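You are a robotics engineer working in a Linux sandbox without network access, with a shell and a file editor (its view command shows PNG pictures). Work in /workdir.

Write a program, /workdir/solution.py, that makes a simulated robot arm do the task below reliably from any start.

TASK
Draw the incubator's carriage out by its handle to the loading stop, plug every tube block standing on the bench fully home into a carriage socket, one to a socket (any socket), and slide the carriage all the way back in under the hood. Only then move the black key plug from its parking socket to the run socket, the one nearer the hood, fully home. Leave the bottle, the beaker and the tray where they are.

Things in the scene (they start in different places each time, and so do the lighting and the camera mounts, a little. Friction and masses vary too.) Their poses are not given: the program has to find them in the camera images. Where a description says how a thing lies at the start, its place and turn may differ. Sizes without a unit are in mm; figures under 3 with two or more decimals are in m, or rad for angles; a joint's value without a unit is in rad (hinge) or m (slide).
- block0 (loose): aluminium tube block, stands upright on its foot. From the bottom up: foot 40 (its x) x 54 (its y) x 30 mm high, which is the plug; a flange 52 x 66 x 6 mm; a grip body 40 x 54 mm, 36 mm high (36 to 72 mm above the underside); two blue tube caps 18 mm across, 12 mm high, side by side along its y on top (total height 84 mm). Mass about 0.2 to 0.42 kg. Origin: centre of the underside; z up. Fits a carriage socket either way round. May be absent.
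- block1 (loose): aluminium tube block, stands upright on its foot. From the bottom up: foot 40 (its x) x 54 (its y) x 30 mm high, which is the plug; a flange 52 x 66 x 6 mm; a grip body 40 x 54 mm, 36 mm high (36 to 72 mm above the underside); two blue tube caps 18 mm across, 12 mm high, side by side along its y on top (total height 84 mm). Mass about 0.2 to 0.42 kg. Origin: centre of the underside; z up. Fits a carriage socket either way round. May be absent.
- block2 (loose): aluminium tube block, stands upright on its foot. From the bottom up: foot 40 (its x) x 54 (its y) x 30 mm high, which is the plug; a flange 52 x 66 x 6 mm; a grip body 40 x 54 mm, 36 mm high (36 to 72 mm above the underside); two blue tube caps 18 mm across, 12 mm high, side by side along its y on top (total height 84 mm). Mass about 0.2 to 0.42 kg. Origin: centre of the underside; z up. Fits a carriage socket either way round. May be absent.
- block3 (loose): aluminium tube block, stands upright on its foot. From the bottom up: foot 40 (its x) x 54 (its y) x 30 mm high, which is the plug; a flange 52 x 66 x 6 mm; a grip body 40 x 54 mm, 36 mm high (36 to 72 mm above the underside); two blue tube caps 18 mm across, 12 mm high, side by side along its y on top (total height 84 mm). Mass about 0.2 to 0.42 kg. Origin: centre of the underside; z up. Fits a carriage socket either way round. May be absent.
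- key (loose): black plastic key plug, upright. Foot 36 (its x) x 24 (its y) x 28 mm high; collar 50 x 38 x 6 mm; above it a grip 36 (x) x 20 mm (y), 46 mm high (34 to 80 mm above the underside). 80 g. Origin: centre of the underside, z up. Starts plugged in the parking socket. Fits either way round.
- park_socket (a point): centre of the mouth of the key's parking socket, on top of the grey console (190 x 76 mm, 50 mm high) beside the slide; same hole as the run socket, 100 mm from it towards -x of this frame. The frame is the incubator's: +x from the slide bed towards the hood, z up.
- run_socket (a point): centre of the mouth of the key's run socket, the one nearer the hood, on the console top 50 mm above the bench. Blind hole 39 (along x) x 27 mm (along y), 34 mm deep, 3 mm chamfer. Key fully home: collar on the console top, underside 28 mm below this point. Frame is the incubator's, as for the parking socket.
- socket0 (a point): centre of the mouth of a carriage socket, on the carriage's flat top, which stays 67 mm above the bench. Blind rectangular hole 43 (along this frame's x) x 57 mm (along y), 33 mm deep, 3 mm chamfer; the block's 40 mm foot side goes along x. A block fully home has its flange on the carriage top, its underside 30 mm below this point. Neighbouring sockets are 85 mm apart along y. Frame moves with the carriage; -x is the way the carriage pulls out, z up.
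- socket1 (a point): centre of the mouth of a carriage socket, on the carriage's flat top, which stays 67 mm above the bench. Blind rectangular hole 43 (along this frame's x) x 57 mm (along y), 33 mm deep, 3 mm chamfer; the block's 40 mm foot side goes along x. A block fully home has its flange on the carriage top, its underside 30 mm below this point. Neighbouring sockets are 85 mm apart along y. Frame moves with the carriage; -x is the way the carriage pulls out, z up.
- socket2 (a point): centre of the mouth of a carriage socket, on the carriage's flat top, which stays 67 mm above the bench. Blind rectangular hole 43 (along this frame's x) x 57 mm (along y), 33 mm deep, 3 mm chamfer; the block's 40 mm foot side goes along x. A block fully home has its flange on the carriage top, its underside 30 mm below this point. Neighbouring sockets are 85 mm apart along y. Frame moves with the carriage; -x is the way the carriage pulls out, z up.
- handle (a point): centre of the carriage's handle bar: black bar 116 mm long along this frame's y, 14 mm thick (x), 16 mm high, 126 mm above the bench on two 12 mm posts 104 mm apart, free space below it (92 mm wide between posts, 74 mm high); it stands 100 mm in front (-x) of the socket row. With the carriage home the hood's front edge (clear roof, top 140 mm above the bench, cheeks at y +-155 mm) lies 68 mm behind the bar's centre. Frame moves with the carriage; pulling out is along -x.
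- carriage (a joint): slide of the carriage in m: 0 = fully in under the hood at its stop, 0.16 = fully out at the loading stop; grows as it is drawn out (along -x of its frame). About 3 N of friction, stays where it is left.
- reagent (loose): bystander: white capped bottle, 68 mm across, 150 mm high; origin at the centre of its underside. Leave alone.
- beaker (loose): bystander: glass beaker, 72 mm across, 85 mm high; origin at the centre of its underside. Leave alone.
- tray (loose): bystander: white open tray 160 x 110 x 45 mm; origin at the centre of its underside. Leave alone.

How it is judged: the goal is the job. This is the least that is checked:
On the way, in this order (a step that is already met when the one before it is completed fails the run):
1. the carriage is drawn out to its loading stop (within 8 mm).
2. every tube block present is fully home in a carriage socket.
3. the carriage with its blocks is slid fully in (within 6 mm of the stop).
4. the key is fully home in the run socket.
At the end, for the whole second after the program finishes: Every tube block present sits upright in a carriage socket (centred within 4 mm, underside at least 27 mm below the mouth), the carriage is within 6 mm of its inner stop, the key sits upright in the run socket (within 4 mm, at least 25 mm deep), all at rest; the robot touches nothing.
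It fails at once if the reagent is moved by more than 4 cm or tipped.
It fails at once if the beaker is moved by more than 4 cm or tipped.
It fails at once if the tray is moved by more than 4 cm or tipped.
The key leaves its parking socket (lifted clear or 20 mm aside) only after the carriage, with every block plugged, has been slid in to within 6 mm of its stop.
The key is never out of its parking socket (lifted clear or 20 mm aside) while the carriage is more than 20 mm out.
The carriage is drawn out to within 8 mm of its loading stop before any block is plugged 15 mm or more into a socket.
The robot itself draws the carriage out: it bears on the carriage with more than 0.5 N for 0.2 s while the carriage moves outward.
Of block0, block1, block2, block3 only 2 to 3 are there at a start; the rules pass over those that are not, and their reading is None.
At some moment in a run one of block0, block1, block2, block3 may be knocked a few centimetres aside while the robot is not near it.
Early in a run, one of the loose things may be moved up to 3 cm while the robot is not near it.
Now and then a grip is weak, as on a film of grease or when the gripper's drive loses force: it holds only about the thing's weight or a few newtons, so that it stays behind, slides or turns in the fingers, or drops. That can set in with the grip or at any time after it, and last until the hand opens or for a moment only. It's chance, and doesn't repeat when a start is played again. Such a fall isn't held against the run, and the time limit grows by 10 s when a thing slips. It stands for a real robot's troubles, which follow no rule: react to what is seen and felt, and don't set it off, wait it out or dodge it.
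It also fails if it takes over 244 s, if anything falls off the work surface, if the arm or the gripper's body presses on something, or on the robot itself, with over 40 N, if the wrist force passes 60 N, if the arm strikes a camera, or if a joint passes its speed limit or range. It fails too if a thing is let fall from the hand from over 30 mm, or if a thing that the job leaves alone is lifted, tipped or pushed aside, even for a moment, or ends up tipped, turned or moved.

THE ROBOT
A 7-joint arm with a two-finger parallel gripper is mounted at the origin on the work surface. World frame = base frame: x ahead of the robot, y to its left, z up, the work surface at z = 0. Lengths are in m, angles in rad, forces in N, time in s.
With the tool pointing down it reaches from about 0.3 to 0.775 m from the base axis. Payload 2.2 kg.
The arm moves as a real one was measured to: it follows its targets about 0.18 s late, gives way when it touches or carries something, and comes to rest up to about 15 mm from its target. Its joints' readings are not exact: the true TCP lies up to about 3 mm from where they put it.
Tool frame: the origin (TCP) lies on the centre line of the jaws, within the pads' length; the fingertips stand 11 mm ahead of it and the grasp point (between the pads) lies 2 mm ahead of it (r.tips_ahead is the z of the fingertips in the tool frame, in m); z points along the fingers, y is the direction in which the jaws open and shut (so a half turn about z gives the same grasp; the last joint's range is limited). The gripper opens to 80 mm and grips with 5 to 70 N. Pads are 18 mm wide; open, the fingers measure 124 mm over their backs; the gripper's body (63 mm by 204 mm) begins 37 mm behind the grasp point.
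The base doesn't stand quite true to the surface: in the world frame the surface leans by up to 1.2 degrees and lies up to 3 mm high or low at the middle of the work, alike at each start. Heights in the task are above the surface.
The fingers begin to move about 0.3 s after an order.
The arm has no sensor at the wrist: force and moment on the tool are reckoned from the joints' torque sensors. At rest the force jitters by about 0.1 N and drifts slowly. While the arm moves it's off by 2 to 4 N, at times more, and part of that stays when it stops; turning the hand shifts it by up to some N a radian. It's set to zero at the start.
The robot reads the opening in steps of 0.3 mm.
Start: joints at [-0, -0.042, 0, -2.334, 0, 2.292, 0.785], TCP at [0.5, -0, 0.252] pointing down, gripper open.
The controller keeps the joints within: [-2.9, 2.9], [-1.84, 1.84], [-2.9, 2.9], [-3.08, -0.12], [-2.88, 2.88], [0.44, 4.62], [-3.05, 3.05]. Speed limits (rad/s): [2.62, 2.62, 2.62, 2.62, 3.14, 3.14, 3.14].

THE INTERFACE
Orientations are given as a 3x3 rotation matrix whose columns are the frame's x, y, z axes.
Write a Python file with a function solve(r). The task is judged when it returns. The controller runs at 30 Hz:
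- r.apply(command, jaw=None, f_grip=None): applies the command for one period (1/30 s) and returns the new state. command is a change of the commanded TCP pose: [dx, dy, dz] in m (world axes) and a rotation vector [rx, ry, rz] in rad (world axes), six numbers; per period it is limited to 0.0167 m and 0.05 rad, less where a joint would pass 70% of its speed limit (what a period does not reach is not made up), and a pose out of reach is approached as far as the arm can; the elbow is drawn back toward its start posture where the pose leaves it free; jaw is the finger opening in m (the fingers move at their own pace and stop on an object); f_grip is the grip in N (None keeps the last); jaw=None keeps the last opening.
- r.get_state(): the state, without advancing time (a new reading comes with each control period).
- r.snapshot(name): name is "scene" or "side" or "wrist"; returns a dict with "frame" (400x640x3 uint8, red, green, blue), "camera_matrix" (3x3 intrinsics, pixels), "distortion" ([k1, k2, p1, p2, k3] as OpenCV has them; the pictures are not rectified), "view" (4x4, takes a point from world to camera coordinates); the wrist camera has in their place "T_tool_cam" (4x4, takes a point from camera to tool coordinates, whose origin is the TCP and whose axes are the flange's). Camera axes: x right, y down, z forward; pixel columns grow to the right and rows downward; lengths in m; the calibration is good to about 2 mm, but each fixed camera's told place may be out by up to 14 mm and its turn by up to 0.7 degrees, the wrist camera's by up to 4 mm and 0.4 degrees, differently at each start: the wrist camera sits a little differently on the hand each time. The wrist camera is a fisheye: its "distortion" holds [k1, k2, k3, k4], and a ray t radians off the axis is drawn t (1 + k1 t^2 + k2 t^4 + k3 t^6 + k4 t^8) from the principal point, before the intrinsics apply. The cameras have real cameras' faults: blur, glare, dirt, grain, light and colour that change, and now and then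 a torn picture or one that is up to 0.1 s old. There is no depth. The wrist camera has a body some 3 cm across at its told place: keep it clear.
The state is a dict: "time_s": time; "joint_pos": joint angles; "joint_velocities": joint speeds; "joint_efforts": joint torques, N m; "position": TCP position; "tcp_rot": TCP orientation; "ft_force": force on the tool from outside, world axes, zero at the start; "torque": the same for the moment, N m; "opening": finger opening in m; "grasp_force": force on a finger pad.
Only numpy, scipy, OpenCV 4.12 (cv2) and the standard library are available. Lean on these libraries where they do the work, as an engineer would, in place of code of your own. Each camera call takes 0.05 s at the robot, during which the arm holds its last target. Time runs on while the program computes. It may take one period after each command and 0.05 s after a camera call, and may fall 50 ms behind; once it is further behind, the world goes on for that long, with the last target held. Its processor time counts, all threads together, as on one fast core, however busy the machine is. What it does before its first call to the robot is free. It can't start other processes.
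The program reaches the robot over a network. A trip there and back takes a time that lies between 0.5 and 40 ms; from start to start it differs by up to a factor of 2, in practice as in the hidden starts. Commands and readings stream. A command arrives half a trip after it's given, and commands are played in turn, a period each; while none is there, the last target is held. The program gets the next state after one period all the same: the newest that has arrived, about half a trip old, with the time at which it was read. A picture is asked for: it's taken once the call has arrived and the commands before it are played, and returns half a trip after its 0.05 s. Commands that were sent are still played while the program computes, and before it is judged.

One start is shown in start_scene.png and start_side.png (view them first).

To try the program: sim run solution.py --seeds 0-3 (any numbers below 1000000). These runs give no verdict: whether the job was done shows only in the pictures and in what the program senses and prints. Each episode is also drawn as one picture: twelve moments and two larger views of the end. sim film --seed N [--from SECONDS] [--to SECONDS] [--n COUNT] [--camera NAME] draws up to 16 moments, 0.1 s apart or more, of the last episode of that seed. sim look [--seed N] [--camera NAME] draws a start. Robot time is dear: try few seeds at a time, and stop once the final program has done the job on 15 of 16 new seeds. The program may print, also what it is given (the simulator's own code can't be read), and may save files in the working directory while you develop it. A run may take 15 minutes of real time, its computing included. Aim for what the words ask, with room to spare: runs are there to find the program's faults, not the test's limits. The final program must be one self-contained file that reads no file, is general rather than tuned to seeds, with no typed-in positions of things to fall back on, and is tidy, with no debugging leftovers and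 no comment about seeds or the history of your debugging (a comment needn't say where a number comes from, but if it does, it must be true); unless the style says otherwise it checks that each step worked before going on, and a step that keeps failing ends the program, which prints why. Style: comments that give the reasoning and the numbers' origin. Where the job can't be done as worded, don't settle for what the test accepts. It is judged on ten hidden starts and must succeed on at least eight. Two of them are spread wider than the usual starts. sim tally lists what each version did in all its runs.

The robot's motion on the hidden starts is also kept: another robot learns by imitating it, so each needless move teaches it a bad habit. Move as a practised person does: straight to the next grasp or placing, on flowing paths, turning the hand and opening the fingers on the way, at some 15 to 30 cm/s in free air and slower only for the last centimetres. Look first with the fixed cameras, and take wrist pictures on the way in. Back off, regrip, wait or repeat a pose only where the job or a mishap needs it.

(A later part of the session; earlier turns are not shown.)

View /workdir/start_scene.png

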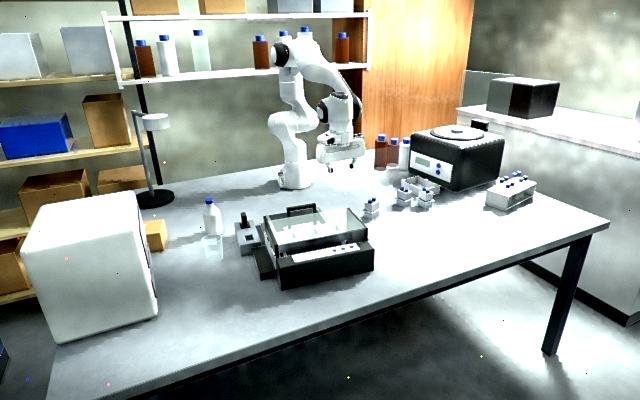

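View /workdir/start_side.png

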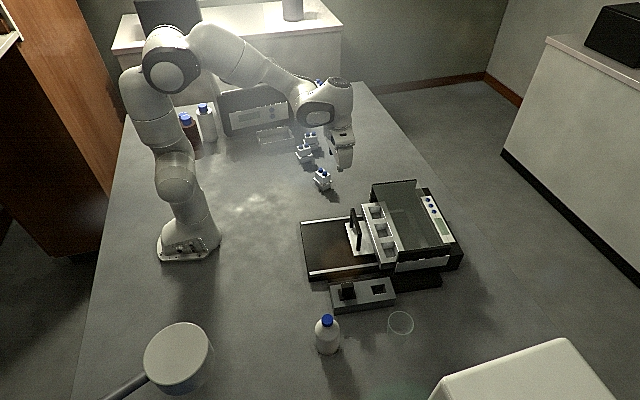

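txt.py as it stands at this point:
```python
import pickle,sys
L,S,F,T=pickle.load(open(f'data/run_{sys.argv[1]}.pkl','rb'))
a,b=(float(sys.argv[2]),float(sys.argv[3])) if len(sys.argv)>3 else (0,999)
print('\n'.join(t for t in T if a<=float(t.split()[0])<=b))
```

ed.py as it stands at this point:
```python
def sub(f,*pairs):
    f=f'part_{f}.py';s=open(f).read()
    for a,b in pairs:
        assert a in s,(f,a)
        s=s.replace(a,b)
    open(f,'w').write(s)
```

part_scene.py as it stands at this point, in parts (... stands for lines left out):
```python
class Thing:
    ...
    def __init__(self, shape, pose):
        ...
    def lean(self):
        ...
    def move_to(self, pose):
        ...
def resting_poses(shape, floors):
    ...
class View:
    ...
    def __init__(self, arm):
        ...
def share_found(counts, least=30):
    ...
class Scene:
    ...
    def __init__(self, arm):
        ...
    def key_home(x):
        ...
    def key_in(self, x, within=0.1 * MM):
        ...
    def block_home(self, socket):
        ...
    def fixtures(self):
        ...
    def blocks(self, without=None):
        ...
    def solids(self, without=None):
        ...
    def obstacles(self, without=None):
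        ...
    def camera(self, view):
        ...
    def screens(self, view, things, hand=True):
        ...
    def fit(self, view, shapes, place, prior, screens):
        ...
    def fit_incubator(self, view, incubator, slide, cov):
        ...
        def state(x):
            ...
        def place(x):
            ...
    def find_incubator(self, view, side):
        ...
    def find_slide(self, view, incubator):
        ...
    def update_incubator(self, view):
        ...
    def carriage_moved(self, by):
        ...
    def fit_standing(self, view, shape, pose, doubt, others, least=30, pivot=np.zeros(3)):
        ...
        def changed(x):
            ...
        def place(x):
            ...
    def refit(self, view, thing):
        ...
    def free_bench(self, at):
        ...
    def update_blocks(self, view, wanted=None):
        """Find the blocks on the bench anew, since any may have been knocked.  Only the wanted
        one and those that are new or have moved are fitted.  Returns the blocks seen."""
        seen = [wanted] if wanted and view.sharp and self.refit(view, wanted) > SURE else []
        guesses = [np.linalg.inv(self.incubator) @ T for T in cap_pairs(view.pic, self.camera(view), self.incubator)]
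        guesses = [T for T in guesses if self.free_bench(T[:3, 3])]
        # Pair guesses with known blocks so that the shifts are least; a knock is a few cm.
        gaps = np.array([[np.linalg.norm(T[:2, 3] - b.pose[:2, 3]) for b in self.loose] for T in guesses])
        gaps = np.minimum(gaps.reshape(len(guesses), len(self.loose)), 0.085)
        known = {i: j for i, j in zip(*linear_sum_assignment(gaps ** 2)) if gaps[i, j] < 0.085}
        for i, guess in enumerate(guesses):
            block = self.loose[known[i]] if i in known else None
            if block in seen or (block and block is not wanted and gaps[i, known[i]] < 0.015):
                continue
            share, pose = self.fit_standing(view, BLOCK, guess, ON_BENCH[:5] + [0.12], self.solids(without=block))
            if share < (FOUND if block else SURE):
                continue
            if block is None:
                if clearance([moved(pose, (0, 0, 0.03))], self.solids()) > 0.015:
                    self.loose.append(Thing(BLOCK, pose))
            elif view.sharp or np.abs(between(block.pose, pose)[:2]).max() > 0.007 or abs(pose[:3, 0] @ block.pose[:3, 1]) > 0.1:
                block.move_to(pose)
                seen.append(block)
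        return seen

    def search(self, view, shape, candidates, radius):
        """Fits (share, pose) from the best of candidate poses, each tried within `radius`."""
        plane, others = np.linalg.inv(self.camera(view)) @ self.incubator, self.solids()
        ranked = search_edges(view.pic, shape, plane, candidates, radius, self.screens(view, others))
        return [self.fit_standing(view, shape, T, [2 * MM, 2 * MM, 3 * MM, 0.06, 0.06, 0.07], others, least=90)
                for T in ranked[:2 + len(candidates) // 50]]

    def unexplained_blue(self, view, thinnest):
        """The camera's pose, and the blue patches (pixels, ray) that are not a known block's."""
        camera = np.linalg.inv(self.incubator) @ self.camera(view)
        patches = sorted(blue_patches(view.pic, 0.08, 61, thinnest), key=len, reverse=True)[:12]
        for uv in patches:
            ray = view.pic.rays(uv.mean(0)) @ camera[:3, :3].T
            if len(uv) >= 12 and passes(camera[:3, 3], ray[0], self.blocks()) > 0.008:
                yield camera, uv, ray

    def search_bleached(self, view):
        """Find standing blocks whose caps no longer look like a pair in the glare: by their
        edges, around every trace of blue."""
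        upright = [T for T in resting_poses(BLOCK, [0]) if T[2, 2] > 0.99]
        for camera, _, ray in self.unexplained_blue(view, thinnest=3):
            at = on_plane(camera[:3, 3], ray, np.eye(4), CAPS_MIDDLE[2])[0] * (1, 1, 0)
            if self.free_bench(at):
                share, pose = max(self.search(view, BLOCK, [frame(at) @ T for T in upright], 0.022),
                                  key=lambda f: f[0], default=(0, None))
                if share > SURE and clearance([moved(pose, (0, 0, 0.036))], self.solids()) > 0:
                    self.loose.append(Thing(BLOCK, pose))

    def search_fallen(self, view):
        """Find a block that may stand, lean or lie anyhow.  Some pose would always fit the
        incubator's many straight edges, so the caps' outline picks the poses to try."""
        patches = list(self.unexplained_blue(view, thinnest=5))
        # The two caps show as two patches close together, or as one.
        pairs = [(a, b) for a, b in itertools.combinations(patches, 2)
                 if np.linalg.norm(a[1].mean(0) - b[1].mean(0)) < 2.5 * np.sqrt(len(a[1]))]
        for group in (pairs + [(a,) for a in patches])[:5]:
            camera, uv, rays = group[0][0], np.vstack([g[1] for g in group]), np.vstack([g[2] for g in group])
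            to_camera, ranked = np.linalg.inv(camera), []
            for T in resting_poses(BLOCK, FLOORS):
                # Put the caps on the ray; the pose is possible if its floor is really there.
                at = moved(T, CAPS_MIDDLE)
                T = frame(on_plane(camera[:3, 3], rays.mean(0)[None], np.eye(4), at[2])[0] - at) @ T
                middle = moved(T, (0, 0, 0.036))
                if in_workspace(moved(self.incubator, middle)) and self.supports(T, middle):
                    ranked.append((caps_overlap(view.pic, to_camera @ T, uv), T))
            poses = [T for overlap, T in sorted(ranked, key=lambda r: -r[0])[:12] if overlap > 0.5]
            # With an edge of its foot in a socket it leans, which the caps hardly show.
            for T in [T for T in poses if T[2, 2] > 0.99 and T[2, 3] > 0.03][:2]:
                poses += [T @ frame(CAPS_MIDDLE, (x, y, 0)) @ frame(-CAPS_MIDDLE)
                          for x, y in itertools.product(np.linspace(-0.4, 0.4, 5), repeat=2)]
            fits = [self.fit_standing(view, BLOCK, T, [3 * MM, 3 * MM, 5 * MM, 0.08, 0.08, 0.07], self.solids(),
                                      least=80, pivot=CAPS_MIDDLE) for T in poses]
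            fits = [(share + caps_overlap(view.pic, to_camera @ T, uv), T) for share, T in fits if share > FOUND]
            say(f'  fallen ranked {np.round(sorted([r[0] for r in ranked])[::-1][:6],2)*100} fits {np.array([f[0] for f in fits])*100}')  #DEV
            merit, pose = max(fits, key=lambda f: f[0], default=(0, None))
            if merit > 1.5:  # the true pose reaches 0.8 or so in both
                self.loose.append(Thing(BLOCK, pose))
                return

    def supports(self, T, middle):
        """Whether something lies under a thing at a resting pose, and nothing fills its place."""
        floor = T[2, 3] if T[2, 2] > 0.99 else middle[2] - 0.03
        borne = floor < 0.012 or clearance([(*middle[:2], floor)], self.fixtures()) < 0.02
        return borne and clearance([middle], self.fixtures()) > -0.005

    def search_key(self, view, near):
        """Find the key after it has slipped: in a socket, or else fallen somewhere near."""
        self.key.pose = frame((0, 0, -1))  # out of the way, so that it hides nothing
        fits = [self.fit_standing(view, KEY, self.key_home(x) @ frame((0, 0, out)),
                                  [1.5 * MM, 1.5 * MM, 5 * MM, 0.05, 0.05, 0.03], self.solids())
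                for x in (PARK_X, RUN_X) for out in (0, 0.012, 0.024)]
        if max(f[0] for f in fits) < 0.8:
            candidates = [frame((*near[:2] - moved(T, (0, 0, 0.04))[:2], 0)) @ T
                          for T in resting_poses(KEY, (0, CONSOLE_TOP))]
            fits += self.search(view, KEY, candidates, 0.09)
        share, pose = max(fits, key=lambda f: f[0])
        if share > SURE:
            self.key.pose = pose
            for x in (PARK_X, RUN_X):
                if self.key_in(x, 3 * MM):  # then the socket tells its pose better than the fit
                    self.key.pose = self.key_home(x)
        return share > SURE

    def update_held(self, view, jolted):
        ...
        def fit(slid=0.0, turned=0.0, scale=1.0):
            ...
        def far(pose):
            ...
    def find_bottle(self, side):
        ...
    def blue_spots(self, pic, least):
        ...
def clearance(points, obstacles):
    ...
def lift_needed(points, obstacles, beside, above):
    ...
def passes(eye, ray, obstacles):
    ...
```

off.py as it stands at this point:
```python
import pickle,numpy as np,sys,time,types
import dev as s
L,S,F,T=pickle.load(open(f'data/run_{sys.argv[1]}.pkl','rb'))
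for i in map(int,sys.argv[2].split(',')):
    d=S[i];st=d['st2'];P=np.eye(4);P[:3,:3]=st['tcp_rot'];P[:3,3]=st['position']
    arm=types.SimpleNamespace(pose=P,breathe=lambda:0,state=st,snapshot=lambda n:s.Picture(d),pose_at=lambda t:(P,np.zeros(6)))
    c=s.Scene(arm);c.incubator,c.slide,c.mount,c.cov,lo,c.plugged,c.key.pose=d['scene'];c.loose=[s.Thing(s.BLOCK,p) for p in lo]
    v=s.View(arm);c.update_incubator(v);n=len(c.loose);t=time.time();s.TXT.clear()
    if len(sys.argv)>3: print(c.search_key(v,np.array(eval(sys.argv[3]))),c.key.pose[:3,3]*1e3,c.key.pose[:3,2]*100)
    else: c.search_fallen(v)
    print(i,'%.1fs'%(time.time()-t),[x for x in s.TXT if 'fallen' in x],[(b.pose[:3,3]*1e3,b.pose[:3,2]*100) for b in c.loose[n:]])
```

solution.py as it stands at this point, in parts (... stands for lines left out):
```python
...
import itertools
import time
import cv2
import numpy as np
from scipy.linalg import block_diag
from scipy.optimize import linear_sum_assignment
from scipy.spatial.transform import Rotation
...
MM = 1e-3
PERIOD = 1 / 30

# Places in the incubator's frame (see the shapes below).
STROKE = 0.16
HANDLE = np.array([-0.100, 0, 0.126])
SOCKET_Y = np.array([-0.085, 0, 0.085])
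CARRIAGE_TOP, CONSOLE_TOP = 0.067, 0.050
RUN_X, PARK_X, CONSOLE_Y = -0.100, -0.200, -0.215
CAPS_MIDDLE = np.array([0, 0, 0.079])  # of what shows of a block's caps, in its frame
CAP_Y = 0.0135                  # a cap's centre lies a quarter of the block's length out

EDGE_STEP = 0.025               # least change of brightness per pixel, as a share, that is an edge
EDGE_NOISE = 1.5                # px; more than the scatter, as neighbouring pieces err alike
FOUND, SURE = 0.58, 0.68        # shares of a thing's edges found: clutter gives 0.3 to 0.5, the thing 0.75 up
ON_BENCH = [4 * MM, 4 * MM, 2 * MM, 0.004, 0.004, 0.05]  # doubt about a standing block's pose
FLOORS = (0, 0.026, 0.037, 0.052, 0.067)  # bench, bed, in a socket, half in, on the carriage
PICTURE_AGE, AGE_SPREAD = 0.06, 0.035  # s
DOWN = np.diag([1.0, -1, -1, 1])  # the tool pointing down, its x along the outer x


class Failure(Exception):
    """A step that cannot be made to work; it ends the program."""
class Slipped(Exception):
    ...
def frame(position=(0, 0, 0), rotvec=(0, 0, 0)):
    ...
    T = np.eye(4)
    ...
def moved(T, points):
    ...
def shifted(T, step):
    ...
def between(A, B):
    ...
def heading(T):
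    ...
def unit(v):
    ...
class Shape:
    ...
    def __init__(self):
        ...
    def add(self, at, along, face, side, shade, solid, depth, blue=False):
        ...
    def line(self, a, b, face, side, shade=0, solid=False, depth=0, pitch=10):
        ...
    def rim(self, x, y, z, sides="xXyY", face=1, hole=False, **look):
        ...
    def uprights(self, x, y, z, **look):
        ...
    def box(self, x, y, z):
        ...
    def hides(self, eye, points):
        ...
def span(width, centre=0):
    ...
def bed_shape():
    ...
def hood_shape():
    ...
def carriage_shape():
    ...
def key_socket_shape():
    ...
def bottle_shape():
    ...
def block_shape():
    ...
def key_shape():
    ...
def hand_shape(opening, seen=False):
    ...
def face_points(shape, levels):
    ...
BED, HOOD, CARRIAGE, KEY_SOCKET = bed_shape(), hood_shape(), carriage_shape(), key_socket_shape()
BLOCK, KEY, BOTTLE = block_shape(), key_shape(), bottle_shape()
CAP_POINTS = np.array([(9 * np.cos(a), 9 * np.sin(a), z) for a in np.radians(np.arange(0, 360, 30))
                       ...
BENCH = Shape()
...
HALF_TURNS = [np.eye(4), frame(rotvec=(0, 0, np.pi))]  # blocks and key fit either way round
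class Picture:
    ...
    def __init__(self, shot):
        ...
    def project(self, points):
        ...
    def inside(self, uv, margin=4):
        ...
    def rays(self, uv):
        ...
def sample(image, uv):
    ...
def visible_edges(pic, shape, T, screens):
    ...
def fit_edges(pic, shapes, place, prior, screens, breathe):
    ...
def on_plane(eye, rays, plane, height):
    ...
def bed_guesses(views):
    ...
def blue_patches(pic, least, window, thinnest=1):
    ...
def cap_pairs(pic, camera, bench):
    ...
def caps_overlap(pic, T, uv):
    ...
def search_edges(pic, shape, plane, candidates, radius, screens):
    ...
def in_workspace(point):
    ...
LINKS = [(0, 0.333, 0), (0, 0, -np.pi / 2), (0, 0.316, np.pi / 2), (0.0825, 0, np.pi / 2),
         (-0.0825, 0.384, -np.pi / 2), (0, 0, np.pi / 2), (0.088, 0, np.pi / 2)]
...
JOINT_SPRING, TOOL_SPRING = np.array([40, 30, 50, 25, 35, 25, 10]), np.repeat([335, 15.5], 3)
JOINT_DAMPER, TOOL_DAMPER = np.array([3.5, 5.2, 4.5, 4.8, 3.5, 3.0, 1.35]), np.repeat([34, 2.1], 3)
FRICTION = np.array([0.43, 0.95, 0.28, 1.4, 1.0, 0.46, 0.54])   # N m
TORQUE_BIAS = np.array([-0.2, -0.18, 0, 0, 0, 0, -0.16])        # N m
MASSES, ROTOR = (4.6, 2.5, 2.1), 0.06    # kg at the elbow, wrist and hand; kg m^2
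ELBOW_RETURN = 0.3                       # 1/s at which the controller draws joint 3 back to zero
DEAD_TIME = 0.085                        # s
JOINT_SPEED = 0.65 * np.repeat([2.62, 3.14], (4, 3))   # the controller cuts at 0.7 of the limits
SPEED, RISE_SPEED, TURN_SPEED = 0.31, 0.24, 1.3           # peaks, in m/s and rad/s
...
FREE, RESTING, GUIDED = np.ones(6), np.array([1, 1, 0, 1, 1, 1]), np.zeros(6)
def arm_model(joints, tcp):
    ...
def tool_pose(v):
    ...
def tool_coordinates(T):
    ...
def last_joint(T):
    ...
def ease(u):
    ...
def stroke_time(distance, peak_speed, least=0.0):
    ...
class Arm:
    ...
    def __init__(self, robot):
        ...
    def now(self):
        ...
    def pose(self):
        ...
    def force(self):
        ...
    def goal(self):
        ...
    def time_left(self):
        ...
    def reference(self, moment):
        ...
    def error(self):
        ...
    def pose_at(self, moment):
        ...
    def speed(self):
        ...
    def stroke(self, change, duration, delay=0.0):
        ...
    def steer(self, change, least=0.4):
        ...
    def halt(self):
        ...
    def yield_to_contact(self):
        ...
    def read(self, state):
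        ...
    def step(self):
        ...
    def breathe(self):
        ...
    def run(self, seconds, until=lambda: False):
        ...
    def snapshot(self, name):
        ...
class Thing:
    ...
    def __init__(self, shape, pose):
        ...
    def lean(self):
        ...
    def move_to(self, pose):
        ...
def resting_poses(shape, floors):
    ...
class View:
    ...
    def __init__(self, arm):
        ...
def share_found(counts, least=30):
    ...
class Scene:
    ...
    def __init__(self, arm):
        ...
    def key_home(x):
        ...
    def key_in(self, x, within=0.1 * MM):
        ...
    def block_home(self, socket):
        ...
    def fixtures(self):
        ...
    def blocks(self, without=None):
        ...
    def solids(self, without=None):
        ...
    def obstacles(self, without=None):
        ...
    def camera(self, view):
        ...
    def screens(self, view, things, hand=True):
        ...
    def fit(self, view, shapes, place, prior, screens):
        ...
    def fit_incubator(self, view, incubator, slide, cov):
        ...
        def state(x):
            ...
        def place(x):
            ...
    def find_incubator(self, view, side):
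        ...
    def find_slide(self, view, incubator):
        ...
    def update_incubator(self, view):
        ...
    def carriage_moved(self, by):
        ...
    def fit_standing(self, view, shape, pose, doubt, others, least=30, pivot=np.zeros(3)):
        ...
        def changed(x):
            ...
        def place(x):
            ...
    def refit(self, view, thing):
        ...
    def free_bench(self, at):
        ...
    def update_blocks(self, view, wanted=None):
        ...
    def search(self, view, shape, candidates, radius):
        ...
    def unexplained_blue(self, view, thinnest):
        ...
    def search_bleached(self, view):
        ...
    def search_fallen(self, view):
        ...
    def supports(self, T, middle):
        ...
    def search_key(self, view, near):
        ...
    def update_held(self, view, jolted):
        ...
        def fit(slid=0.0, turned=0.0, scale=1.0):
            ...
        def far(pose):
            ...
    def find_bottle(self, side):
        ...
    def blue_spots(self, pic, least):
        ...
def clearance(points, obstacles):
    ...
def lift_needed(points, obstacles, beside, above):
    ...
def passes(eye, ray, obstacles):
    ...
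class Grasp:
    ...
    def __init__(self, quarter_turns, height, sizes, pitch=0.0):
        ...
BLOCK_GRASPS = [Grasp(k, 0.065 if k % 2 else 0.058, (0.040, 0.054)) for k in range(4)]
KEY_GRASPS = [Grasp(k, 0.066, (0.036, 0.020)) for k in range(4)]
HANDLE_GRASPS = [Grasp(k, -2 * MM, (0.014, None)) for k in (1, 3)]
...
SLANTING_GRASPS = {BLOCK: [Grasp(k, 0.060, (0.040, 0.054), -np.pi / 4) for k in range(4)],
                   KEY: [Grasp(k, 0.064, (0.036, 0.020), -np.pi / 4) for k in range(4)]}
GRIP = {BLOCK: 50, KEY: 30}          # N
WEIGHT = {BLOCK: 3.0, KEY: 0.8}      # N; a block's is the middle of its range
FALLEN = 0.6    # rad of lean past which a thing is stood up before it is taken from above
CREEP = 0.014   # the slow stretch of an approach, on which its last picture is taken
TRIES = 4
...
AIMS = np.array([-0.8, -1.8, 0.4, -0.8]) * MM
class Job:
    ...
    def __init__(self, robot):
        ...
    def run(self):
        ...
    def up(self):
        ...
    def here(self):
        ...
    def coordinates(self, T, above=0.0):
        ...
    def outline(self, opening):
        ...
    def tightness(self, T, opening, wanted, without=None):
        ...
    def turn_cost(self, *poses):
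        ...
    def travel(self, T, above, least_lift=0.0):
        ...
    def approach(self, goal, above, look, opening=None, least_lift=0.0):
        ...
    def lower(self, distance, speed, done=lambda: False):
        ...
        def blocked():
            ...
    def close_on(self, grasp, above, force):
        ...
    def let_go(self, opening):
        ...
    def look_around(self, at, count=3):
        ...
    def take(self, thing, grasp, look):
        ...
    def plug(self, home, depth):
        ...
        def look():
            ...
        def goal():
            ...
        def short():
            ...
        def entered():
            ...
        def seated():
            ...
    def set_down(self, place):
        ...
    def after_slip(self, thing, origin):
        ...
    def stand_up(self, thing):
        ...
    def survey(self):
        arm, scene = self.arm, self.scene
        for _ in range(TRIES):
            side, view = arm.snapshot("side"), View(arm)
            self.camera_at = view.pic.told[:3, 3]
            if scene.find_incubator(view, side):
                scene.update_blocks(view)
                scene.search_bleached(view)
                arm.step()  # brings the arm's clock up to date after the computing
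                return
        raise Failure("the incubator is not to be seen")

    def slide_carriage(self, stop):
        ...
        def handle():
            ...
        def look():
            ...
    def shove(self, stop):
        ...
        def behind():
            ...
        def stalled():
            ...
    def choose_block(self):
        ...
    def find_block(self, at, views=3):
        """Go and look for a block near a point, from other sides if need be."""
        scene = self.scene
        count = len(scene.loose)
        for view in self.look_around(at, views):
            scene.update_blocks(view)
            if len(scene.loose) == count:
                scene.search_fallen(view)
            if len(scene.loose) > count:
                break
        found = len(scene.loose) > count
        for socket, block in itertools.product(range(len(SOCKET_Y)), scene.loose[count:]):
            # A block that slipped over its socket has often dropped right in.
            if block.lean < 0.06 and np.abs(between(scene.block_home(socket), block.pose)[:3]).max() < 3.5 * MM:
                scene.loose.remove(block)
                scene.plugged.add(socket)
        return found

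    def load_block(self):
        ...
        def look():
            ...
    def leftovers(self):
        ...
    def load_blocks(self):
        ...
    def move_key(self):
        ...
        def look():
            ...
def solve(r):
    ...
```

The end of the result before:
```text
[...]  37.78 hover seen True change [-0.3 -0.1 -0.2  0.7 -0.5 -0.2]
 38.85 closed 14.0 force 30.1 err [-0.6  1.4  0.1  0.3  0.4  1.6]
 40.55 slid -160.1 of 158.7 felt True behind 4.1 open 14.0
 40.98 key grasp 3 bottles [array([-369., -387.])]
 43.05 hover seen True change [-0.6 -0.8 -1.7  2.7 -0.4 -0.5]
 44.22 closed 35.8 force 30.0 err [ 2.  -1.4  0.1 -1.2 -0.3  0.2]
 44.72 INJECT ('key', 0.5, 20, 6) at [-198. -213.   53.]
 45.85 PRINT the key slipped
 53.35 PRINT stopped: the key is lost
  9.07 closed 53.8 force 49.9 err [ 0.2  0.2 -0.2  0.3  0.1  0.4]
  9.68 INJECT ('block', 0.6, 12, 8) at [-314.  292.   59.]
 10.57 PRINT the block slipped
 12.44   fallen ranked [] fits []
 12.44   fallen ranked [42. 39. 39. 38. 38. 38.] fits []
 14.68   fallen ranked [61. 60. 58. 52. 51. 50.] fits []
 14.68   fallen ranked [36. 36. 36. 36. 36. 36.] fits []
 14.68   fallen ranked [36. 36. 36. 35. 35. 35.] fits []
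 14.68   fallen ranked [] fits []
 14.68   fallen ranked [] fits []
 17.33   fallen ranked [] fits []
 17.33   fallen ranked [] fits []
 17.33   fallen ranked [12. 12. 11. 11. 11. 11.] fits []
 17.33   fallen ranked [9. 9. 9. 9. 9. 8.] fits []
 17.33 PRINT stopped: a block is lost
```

```bash
cd /workdir; python3 txt.py 20 11 19 | cut -c1-160; python3 txt.py 21 10 15 | cut -c1-160; python3 - <<'P'
import pickle,cv2,numpy as np
A=pickle.load(open('data/run_20.pkl','rb'))[1];B=pickle.load(open('data/run_21.pkl','rb'))[1]
print(len(A),len(B))
ims=[x['frame'][...,::-1] for x in A[-3:]+B[-3:]]
cv2.imwrite('m1.png',cv2.resize(np.vstack([np.hstack(ims[i::3]) for i in range(3)]),None,fx=1.3,fy=1.3))
P
```

View /workdir/m1.png

View /workdir/pics/film_52_20.png

```text
 11.03   held[7] [102  38] 0.37 dx [ 4.5  2.   2.7  0.4 -1.6  0.9] at [ 3.4  2.  54.7] grip 0.5
 11.06   held[7] [114  32] 0.28 dx [ 1.7 -0.6  0.5 -0.4  3.2  0.3] at [ 6.9 -0.6 62.3] grip 0.1
 11.09   held[7] [113  36] 0.32 dx [ 0.9  0.2  1.8 -0.7  0.7  1.7] at [-6.1  0.3 63.4] grip 0.0
 11.16   inc[7] [93 55 73 32 51 33 24 10] dx [ 0.8 -2.1  0.7  4.2 -0.1 -1.5 -0.1] mount [-1.4 -0.8 -0.1 -2.  -0.3  7.5] age 11 v 231 q 159.3
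 11.49 PRINT the block slipped
 12.49 travel top 41 rise -31 across [   54.   322.    -6.    -3.    -2. -1276.] up 0.75 wait 0.40 span 1.98 sink 1.55 down 0.99
 16.89 travel top 166 rise 166 across [-2. -0. -0.  5.  9. -1.] up 1.29 wait 0.00 span 0.80 sink 0.15 down 0.75
 18.29   inc[8] [51 41 41 40  0  0  0  0] dx [ 1.3 -2.7  0.   0.4 -0.5 -2.6 -0.1] mount [-0.5 -0.1  0.3 -1.7 -1.   7.4] age -0 v 8 q 159.4
 18.29   stand[8] at [-103.  247.    0.] [106 100] 0.94 dx [-1.2 -0.5 -1.2 -0.2  0.2 34.4  3.1] v 8
 18.29   stand[8] at [-282.  406.   -0.] [108  96] 0.89 dx [  0.6  -3.2   0.8   0.   -0.1 -38.4  -1.5] v 8
 18.29 choose cost 3.23 blk [-103.  248.   -1.] lean 0.00 of 2 grasp 0 socket 0
 18.29 travel top 0 rise -137 across [   2.    8.   -0.    1.   -0. -340.] up 0.75 wait 0.00 span 0.80 sink 0.00 down 1.07
 10.57 PRINT the block slipped
 11.44 travel top 32 rise 32 across [-24.  84.  -2.  -0.   0.   4.] up 0.75 wait 0.00 span 0.80 sink 0.15 down 0.75
 12.44   inc[7] [95 92 56 56 53 53  7  7] dx [ 0.5 -2.  -0.1 -1.3 -0.8  0.1  0.2] mount [ 1.9  1.4 -0.1 -0.4 -0.4  5.5] age 0 v 1 q 159.0
 12.44   fallen ranked [] fits []
 12.44   fallen ranked [42. 39. 39. 38. 38. 38.] fits []
 12.44 travel top 0 rise -1 across [    0.    -2.     0.    -1.    -1. -1300.] up 0.75 wait 0.00 span 1.88 sink 1.05 down 0.94
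 14.68   inc[8] [115 105  57  56   0   0   0   0] dx [-0.1 -2.8  1.1 -2.3  0.8 -1.3  0.2] mount [ 0.7  1.8 -0.1 -0.1 -3.   5. ] age -1 v 0 q 159.2
 14.68   stand[8] at [-381.  264.    0.] [121  36] 0.30 dx [ -5.8   0.5  -0.8   0.   -0.4 -17.7  -0. ] v 0
 14.68   stand[8] at [-473.  329.   32.] [140  22] 0.16 dx [ -0.5  -0.7  -2.3 -41.9  12.5   1.5   0.2] v 0
 14.68   stand[8] at [-481.  317.   32.] [150  26] 0.17 dx [ -0.4   0.6  -2.5  76.7  11.8 -15.7  -0.2] v 0
 14.68   stand[8] at [-463.  338.   32.] [133  21] 0.16 dx [ -0.1  -2.    1.2  23.7  12.5 -17.3   0.3] v 0
 14.68   stand[8] at [-486.  305.   32.] [150  13] 0.09 dx [ 0.2  1.6  0.8 12.9 -1.4  6.7 -0.3] v 0
 14.68   stand[8] at [-455.  335.   21.] [111  16] 0.14 dx [ -1.1  -0.8  -3.4 -85.3   7.   34.5   0.2] v 0
 14.68   fallen ranked [61. 60. 58. 52. 51. 50.] fits []
 14.68   fallen ranked [36. 36. 36. 36. 36. 36.] fits []
 14.68   fallen ranked [36. 36. 36. 35. 35. 35.] fits []
 14.68   fallen ranked [] fits []
 14.68   fallen ranked [] fits []
 14.68 travel top 1 rise 1 across [    0.    -2.     0.    -2.     1. -1301.] up 0.75 wait 0.00 span 1.88 sink 1.05 down 0.94
30 10
```

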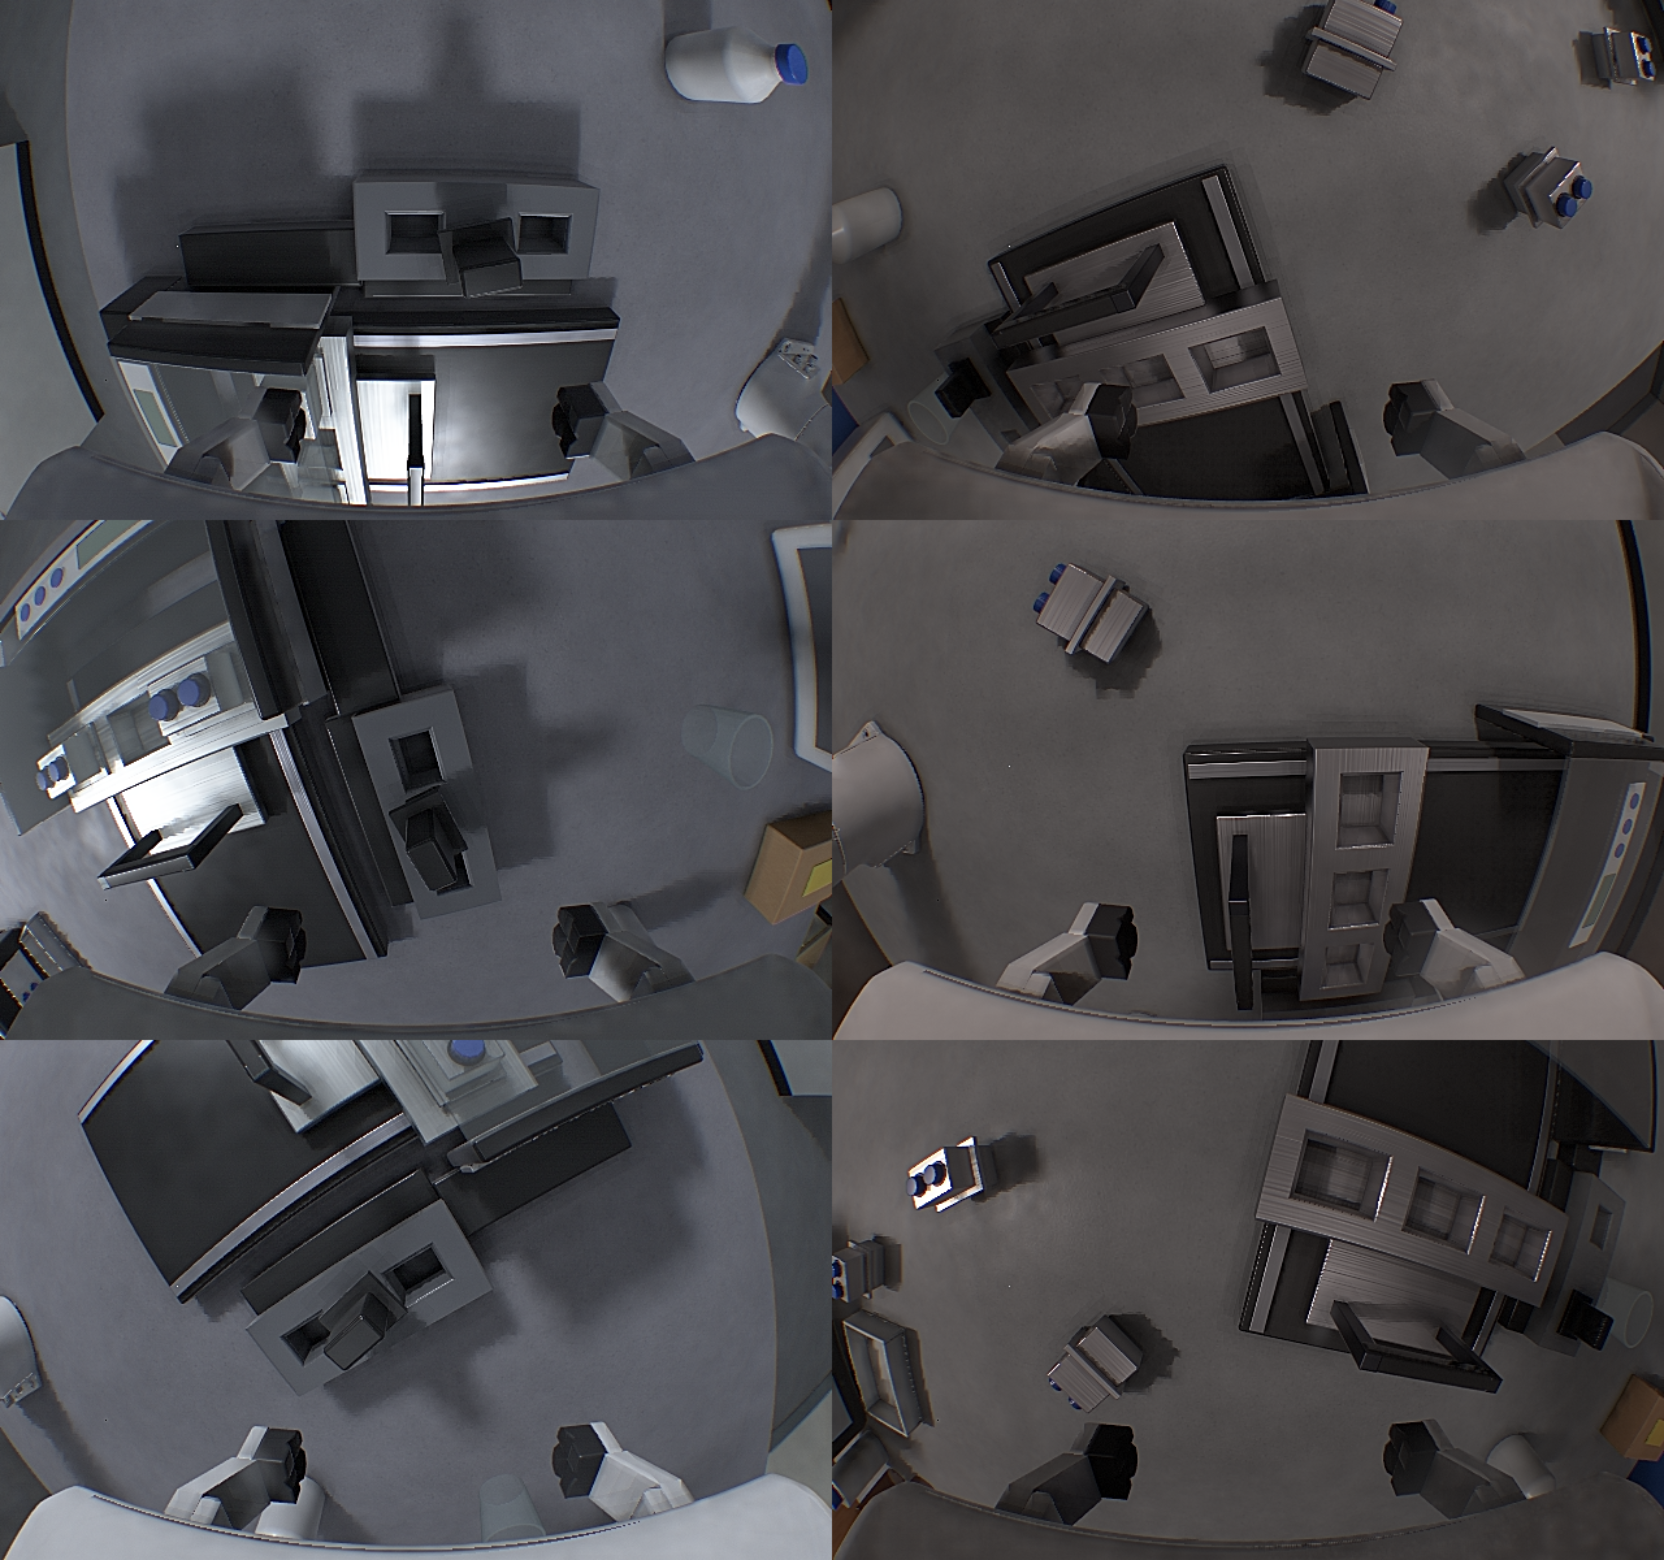

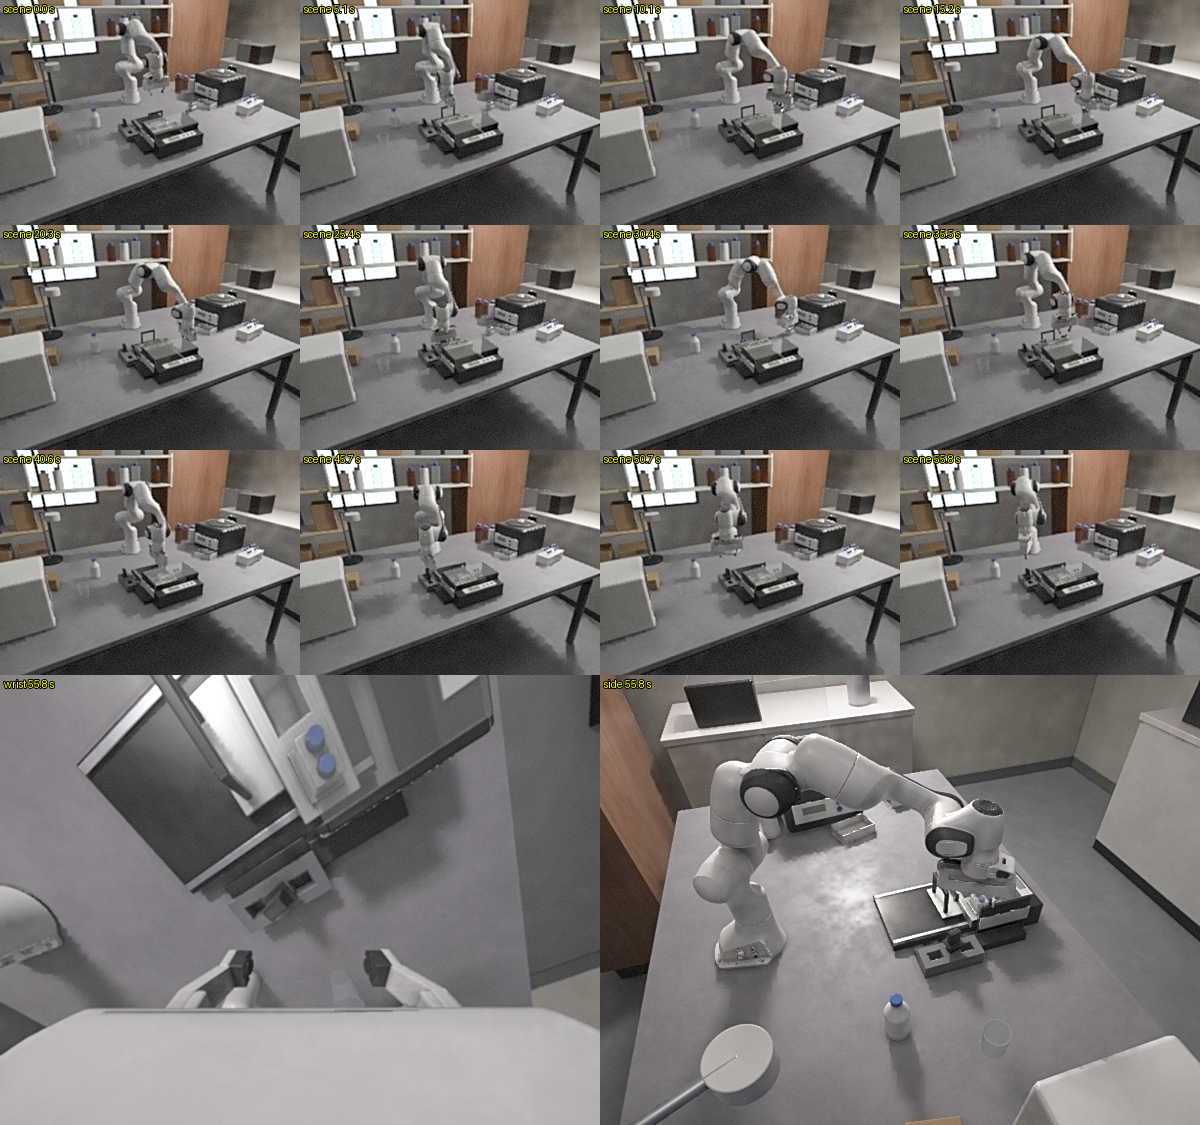

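```bash
cd /workdir; export OPENBLAS_NUM_THREADS=1; python3 - <<'P'
from ed import sub
s=open('part_scene.py').read()
a=s.index("    def search(self");b=s.index("    def search_key")
s=s[:a]+'''    def search(self, view, shape, candidates, radius):
        """The best fit (share, pose) from candidate poses, each tried within `radius`."""
        plane, others = np.linalg.inv(self.camera(view)) @ self.incubator, self.solids()
        ranked = search_edges(view.pic, shape, plane, candidates, radius, self.screens(view, others))
        fits = [self.fit_standing(view, shape, T, [2 * MM, 2 * MM, 3 * MM, 0.06, 0.06, 0.07], others,
                                  least=90 if shape is BLOCK else 50)
                for T in ranked[:2 + len(candidates) // 30]]
        return max(fits, key=lambda f: f[0], default=(0, None))

    def unexplained_blue(self, view, thinnest):
        """Pixel lists of the blue patches that are not a known block's, largest first."""
        camera = np.linalg.inv(self.incubator) @ self.camera(view)
        for uv in sorted(blue_patches(view.pic, 0.08, 61, thinnest), key=len, reverse=True)[:12]:
            ray = camera[:3, :3] @ view.pic.rays(uv.mean(0))[0]
            if len(uv) >= 12 and passes(camera[:3, 3], ray, self.blocks()) > 0.008:
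                yield uv

    def under_caps(self, view, uv, poses):
        """Poses of a block, each shifted level so that its caps are on the line of sight to a patch."""
        camera = np.linalg.inv(self.incubator) @ self.camera(view)
        ray = view.pic.rays(uv.mean(0)) @ camera[:3, :3].T
        caps = [moved(T, CAPS_MIDDLE) for T in poses]
        return [frame(on_plane(camera[:3, 3], ray, np.eye(4), at[2])[0] - at) @ T for T, at in zip(poses, caps)]

    def search_bench(self, view, poses):
        """Find blocks on the bench whose caps do not look like a pair, as glare has bleached
        them or the block has toppled: by their edges, around every trace of blue."""
        for uv in self.unexplained_blue(view, thinnest=3):
            candidates = [T for T in self.under_caps(view, uv, poses) if self.free_bench(moved(T, BLOCK_MIDDLE))]
            share, pose = self.search(view, BLOCK, candidates, 0.022)
            if share > SURE and clearance([moved(pose, BLOCK_MIDDLE)], self.solids()) > 0:
                self.loose.append(Thing(BLOCK, pose))

    def search_incubator(self, view):
        """Find a block that has fallen onto the incubator.  Some pose would always fit the many
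        straight edges there, so the caps' outline picks the poses to try."""
        to_camera = np.linalg.inv(self.camera(view)) @ self.incubator
        patches = list(self.unexplained_blue(view, thinnest=5))
        # The two caps show as two patches close together, or as one.
        pairs = [np.vstack([a, b]) for a, b in itertools.combinations(patches, 2)
                 if np.linalg.norm(a.mean(0) - b.mean(0)) < 2.5 * np.sqrt(len(a))]
        for uv in (pairs + patches)[:5]:
            ranked = [(caps_overlap(view.pic, to_camera @ T, uv), T)
                      for T in self.under_caps(view, uv, resting_poses(BLOCK, FLOORS)) if self.supports(T)]
            poses = [T for overlap, T in sorted(ranked, key=lambda r: -r[0])[:12] if overlap > 0.5]
            # With an edge of its foot in a socket it leans, which the caps hardly show.
            for T in [T for T in poses if T[2, 2] > 0.99][:2]:
                poses += [T @ frame(CAPS_MIDDLE, (x, y, 0)) @ frame(-CAPS_MIDDLE)
                          for x, y in itertools.product(np.linspace(-0.5, 0.5, 6), repeat=2)]
            fits = [self.fit_standing(view, BLOCK, T, [3 * MM, 3 * MM, 5 * MM, 0.08, 0.08, 0.07], self.solids(),
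                                      least=80, pivot=CAPS_MIDDLE) for T in poses]
            fits = [(share + caps_overlap(view.pic, to_camera @ T, uv), T) for share, T in fits if share > FOUND]
            say(f'  fallen ranked {np.round(sorted([r[0] for r in ranked])[::-1][:6],2)*100} fits {np.array([f[0] for f in fits])*100}')  #DEV
            merit, pose = max(fits, key=lambda f: f[0], default=(0, None))
            if merit > 1.5:  # the true pose reaches 0.8 or so in both
                self.loose.append(Thing(BLOCK, pose))
                return

    def supports(self, T):
        """Whether the incubator lies under a block at a resting pose, and leaves room for it."""
        middle = moved(T, BLOCK_MIDDLE)
        floor = T[2, 3] if T[2, 2] > 0.99 else middle[2] - 0.03
        return clearance([(*middle[:2], floor)], self.fixtures()) < 0.02 and clearance([middle], self.fixtures()) > -0.005

'''+s[b:]
open('part_scene.py','w').write(s)
sub('scene',("fits += self.search(view, KEY, candidates, 0.09)","fits.append(self.search(view, KEY, candidates, 0.09))"),
("clearance([moved(pose, (0, 0, 0.03))], self.solids())","clearance([moved(pose, BLOCK_MIDDLE)], self.solids())"))
sub('head',("FLOORS = (0, 0.026, 0.037, 0.052, 0.067)  # bench, bed, in a socket, half in, on the carriage","FLOORS = (0.026, 0.037, 0.052, 0.067)  # the bed, in a socket, half in, the carriage's top"),
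("CAPS_MIDDLE = np.array([0, 0, 0.079])  # of what shows of a block's caps, in its frame\n",""),
("CAP_Y = 0.0135                  # a cap's centre lies a quarter of the block's length out\n","\n# Places in a block's frame.\nBLOCK_MIDDLE, CAPS_MIDDLE = np.array([0, 0, 0.036]), np.array([0, 0, 0.079])\nCAP_Y = 0.0135                  # a cap's centre lies a quarter of the block's length out\n"))
sub('job',("scene.search_bleached(view)","scene.search_bench(view, [T for T in resting_poses(BLOCK, [0]) if T[2, 2] > 0.99])"),
("""            if len(scene.loose) == count:
                scene.search_fallen(view)
""","""            if len(scene.loose) == count:
                scene.search_bench(view, resting_poses(BLOCK, [0]))
            if len(scene.loose) == count:
                scene.search_incubator(view)
"""))
P
sed -i 's/else: c.search_fallen(v)/else: c.search_bench(v,s.resting_poses(s.BLOCK,[0]));c.search_incubator(v)/; s/if .fallen. in x\]/if "fallen" in x or ("stand" in x and float(x.split("dx")[0].split()[-1])>.6)]/' off.py; python3 build.py;python3 off.py 21 7,8,9; python3 off.py 20 27,28,29 "(-.14,-.215,.09)"
```

```text
7 1.7s ['  0.00   stand[-1] at [-342.  225.   21.] [44 43] 0.98 dx [ -0.   -1.    1.5 -40.3  15.6 -24.4   0. ] v 0', '  0.00   stand[-1] at [-344.  221.   27.] [44 33] 0.75 dx [ 0.5 -0.  -0.3 -2.2 36.4 23.7  0. ] v 0', '  0.00   stand[-1] at [-345.  228.   32.] [43 39] 0.91 dx [ -0.1  -0.2   0.2  -6.1  -6.9 -15.9   0. ] v 0', '  0.00   stand[-1] at [-336.  233.   27.] [45 28] 0.62 dx [  0.    0.1  -1.5 -11.1  11.2  25.8   0. ] v 0', '  0.00   stand[-1] at [-353.  219.   21.] [44 28] 0.64 dx [ -0.1  -0.9   1.1  35.3 -11.5  11.1   0. ] v 0', '  0.00   fallen ranked [] fits []', '  0.00   fallen ranked [] fits []'] []
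8 4.1s ['  0.00   stand[-1] at [-341.  226.   21.] [56 48] 0.86 dx [  0.2  -0.6   0.5 -32.8   8.7  30.7   0. ] v 0', '  0.00   stand[-1] at [-349.  230.   32.] [52 36] 0.69 dx [  0.    0.5  -0.3 -33.7   1.9  18.2   0. ] v 0', '  0.00   stand[-1] at [-349.  226.   32.] [41 28] 0.68 dx [-0.3 -0.   1.5  0.5 -5.2  6.2  0. ] v 0', '  0.00   stand[-1] at [-344.  231.   21.] [66 49] 0.74 dx [ 0.1  1.1 -0.3 64.3 -6.5 14.8  0. ] v 0', '  0.00   stand[-1] at [-353.  225.   39.] [42 27] 0.64 dx [-0.4 -0.2 -0.2  9.5 -0.6 41.1  0. ] v 0', '  0.00   stand[-1] at [-342.  226.   21.] [56 49] 0.88 dx [  0.2  -0.4   0.1 -32.1  12.9  30.5   0. ] v 0', '  0.00   stand[-1] at [-350.  229.   32.] [42 34] 0.81 dx [  0.2  -0.2  -0.4 -32.    4.9   7.2   0. ] v 0', '  0.00   stand[-1] at [-344.  231.   21.] [66 51] 0.77 dx [ 0.1  1.1 -0.8 51.8 -8.9 10.2  0. ] v 0', '  0.00   stand[-1] at [-338.  227.   27.] [45 29] 0.64 dx [  1.5   0.5   0.3 -21.4  36.3 -81.4   0. ] v 0', '  0.00   stand[-1] at [-346.  232.   21.] [68 44] 0.65 dx [-0.1 -1.   2.  83.4 -5.9 -8.9  0. ] v 0', '  0.00   fallen ranked [] fits []', '  0.00   fallen ranked [] fits []', '  0.00   fallen ranked [] fits []', '  0.00   fallen ranked [22. 22. 22. 21. 21. 20.] fits []', '  0.00   fallen ranked [20. 20. 20. 20. 19. 19.] fits []'] []
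9 4.3s ['  0.00   stand[-1] at [-343.  226.   21.] [40 36] 0.90 dx [  0.4  -0.8  -0.7 -20.9  11.9  27.6   0. ] v 0', '  0.00   stand[-1] at [-355.  236.   32.] [33 22] 0.67 dx [ -0.1   0.4   0.2 -20.7  -4.2  -6.9   0. ] v 0', '  0.00   stand[-1] at [-343.  223.   21.] [41 25] 0.61 dx [ 0.1 -0.2  0.3  0.3  0.3 10.1  0. ] v 0', '  0.00   stand[-1] at [-340.  219.   27.] [39 30] 0.77 dx [-0.5 -0.1  0.  -2.  10.3 18.2  0. ] v 0', '  0.00   stand[-1] at [-357.  234.   32.] [32 20] 0.62 dx [-0.1  0.2  0.  -5.  -2.9 -3.5  0. ] v 0', '  0.00   stand[-1] at [-339.  230.   21.] [50 44] 0.88 dx [-0.1  1.2 -0.4 37.9 -0.6 -4.7  0. ] v 0', '  0.00   stand[-1] at [-345.  221.   39.] [34 24] 0.71 dx [ 0.1  0.2  0.5 -6.2  6.3  4.9  0. ] v 0', '  0.00   stand[-1] at [-342.  227.   21.] [41 39] 0.95 dx [  0.2  -0.2  -0.3 -27.9   6.5  31.5   0. ] v 0', '  0.00   stand[-1] at [-343.  230.   32.] [46 33] 0.72 dx [ 0.4 -0.  -1.6 31.1  8.3 11.3  0. ] v 0', '  0.00   stand[-1] at [-338.  220.   27.] [39 30] 0.77 dx [  0.3   0.1   0.2 -14.4  18.1  13.1   0. ] v 0', '  0.00   stand[-1] at [-340.  230.   21.] [50 44] 0.88 dx [-0.   1.2 -1.  40.2  0.3 -6.6  0. ] v 0', '  0.00   fallen ranked [] fits []', '  0.00   fallen ranked [] fits []', '  0.00   fallen ranked [] fits []', '  0.00   fallen ranked [] fits []'] []
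True [-143.8 -210.5   50.1] [ 1.2 -3.6 99.9]
27 4.2s ['  0.00   stand[-1] at [-144. -211.   50.] [50 38] 0.76 dx [ 0.3  0.5  0.1 37.7  5.1  2.9  0. ] v 0', '  0.00   stand[-1] at [ -98. -158.   64.] [64 39] 0.61 dx [ -0.2   1.3  -1.8 -27.4  -3.6   3.2   0. ] v 0', '  0.00   stand[-1] at [-144. -209.   50.] [57 41] 0.72 dx [   0.    -0.3    0.5   53.9    3.3 -115.     0. ] v 0', '  0.00   stand[-1] at [ -89. -258.   70.] [46 29] 0.63 dx [  0.1   0.2   4.4 -35.2  27.6 -25.5   0. ] v 0'] []
True [-140.7 -209.7   48.6] [ -1.7  -1.1 100. ]
28 4.0s ['  0.00   stand[-1] at [-142. -211.   50.] [53 42] 0.79 dx [  1.5   1.   -1.4   8.1 -18.7  18.1   0. ] v 0', '  0.00   stand[-1] at [ -72. -161.   50.] [50 33] 0.66 dx [ -0.   -2.5   0.4   9.9 -16.7   4.8   0. ] v 0', '  0.00   stand[-1] at [-117. -213.   70.] [53 38] 0.72 dx [ -0.1  -0.5   2.8  29.3 -24.7 -50.4   0. ] v 0', '  0.00   stand[-1] at [-154. -203.    0.] [30 20] 0.67 dx [ 0.2  0.1  0.5  2.4 15.3  0.   0. ] v 0', '  0.00   stand[-1] at [-101. -218.   70.] [47 29] 0.62 dx [  0.   -0.4  -0.2 -19.2 -14.8  -5.2   0. ] v 0'] []
True [-141.7 -212.1   49.5] [ -0.7   1.1 100. ]
29 4.2s ['  0.00   stand[-1] at [-142. -211.   50.] [52 44] 0.85 dx [  0.1  -1.1  -0.5 -12.3  -5.3  24.1   0. ] v 0', '  0.00   stand[-1] at [ -59. -184.   64.] [52 32] 0.62 dx [ -0.6  -0.1  -0.9 -10.5  20.9   5.5   0. ] v 0', '  0.00   stand[-1] at [ -81. -128.   70.] [56 35] 0.62 dx [  0.3  -2.6   5.3  22.4  62.8 -21.9   0. ] v 0'] []
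```

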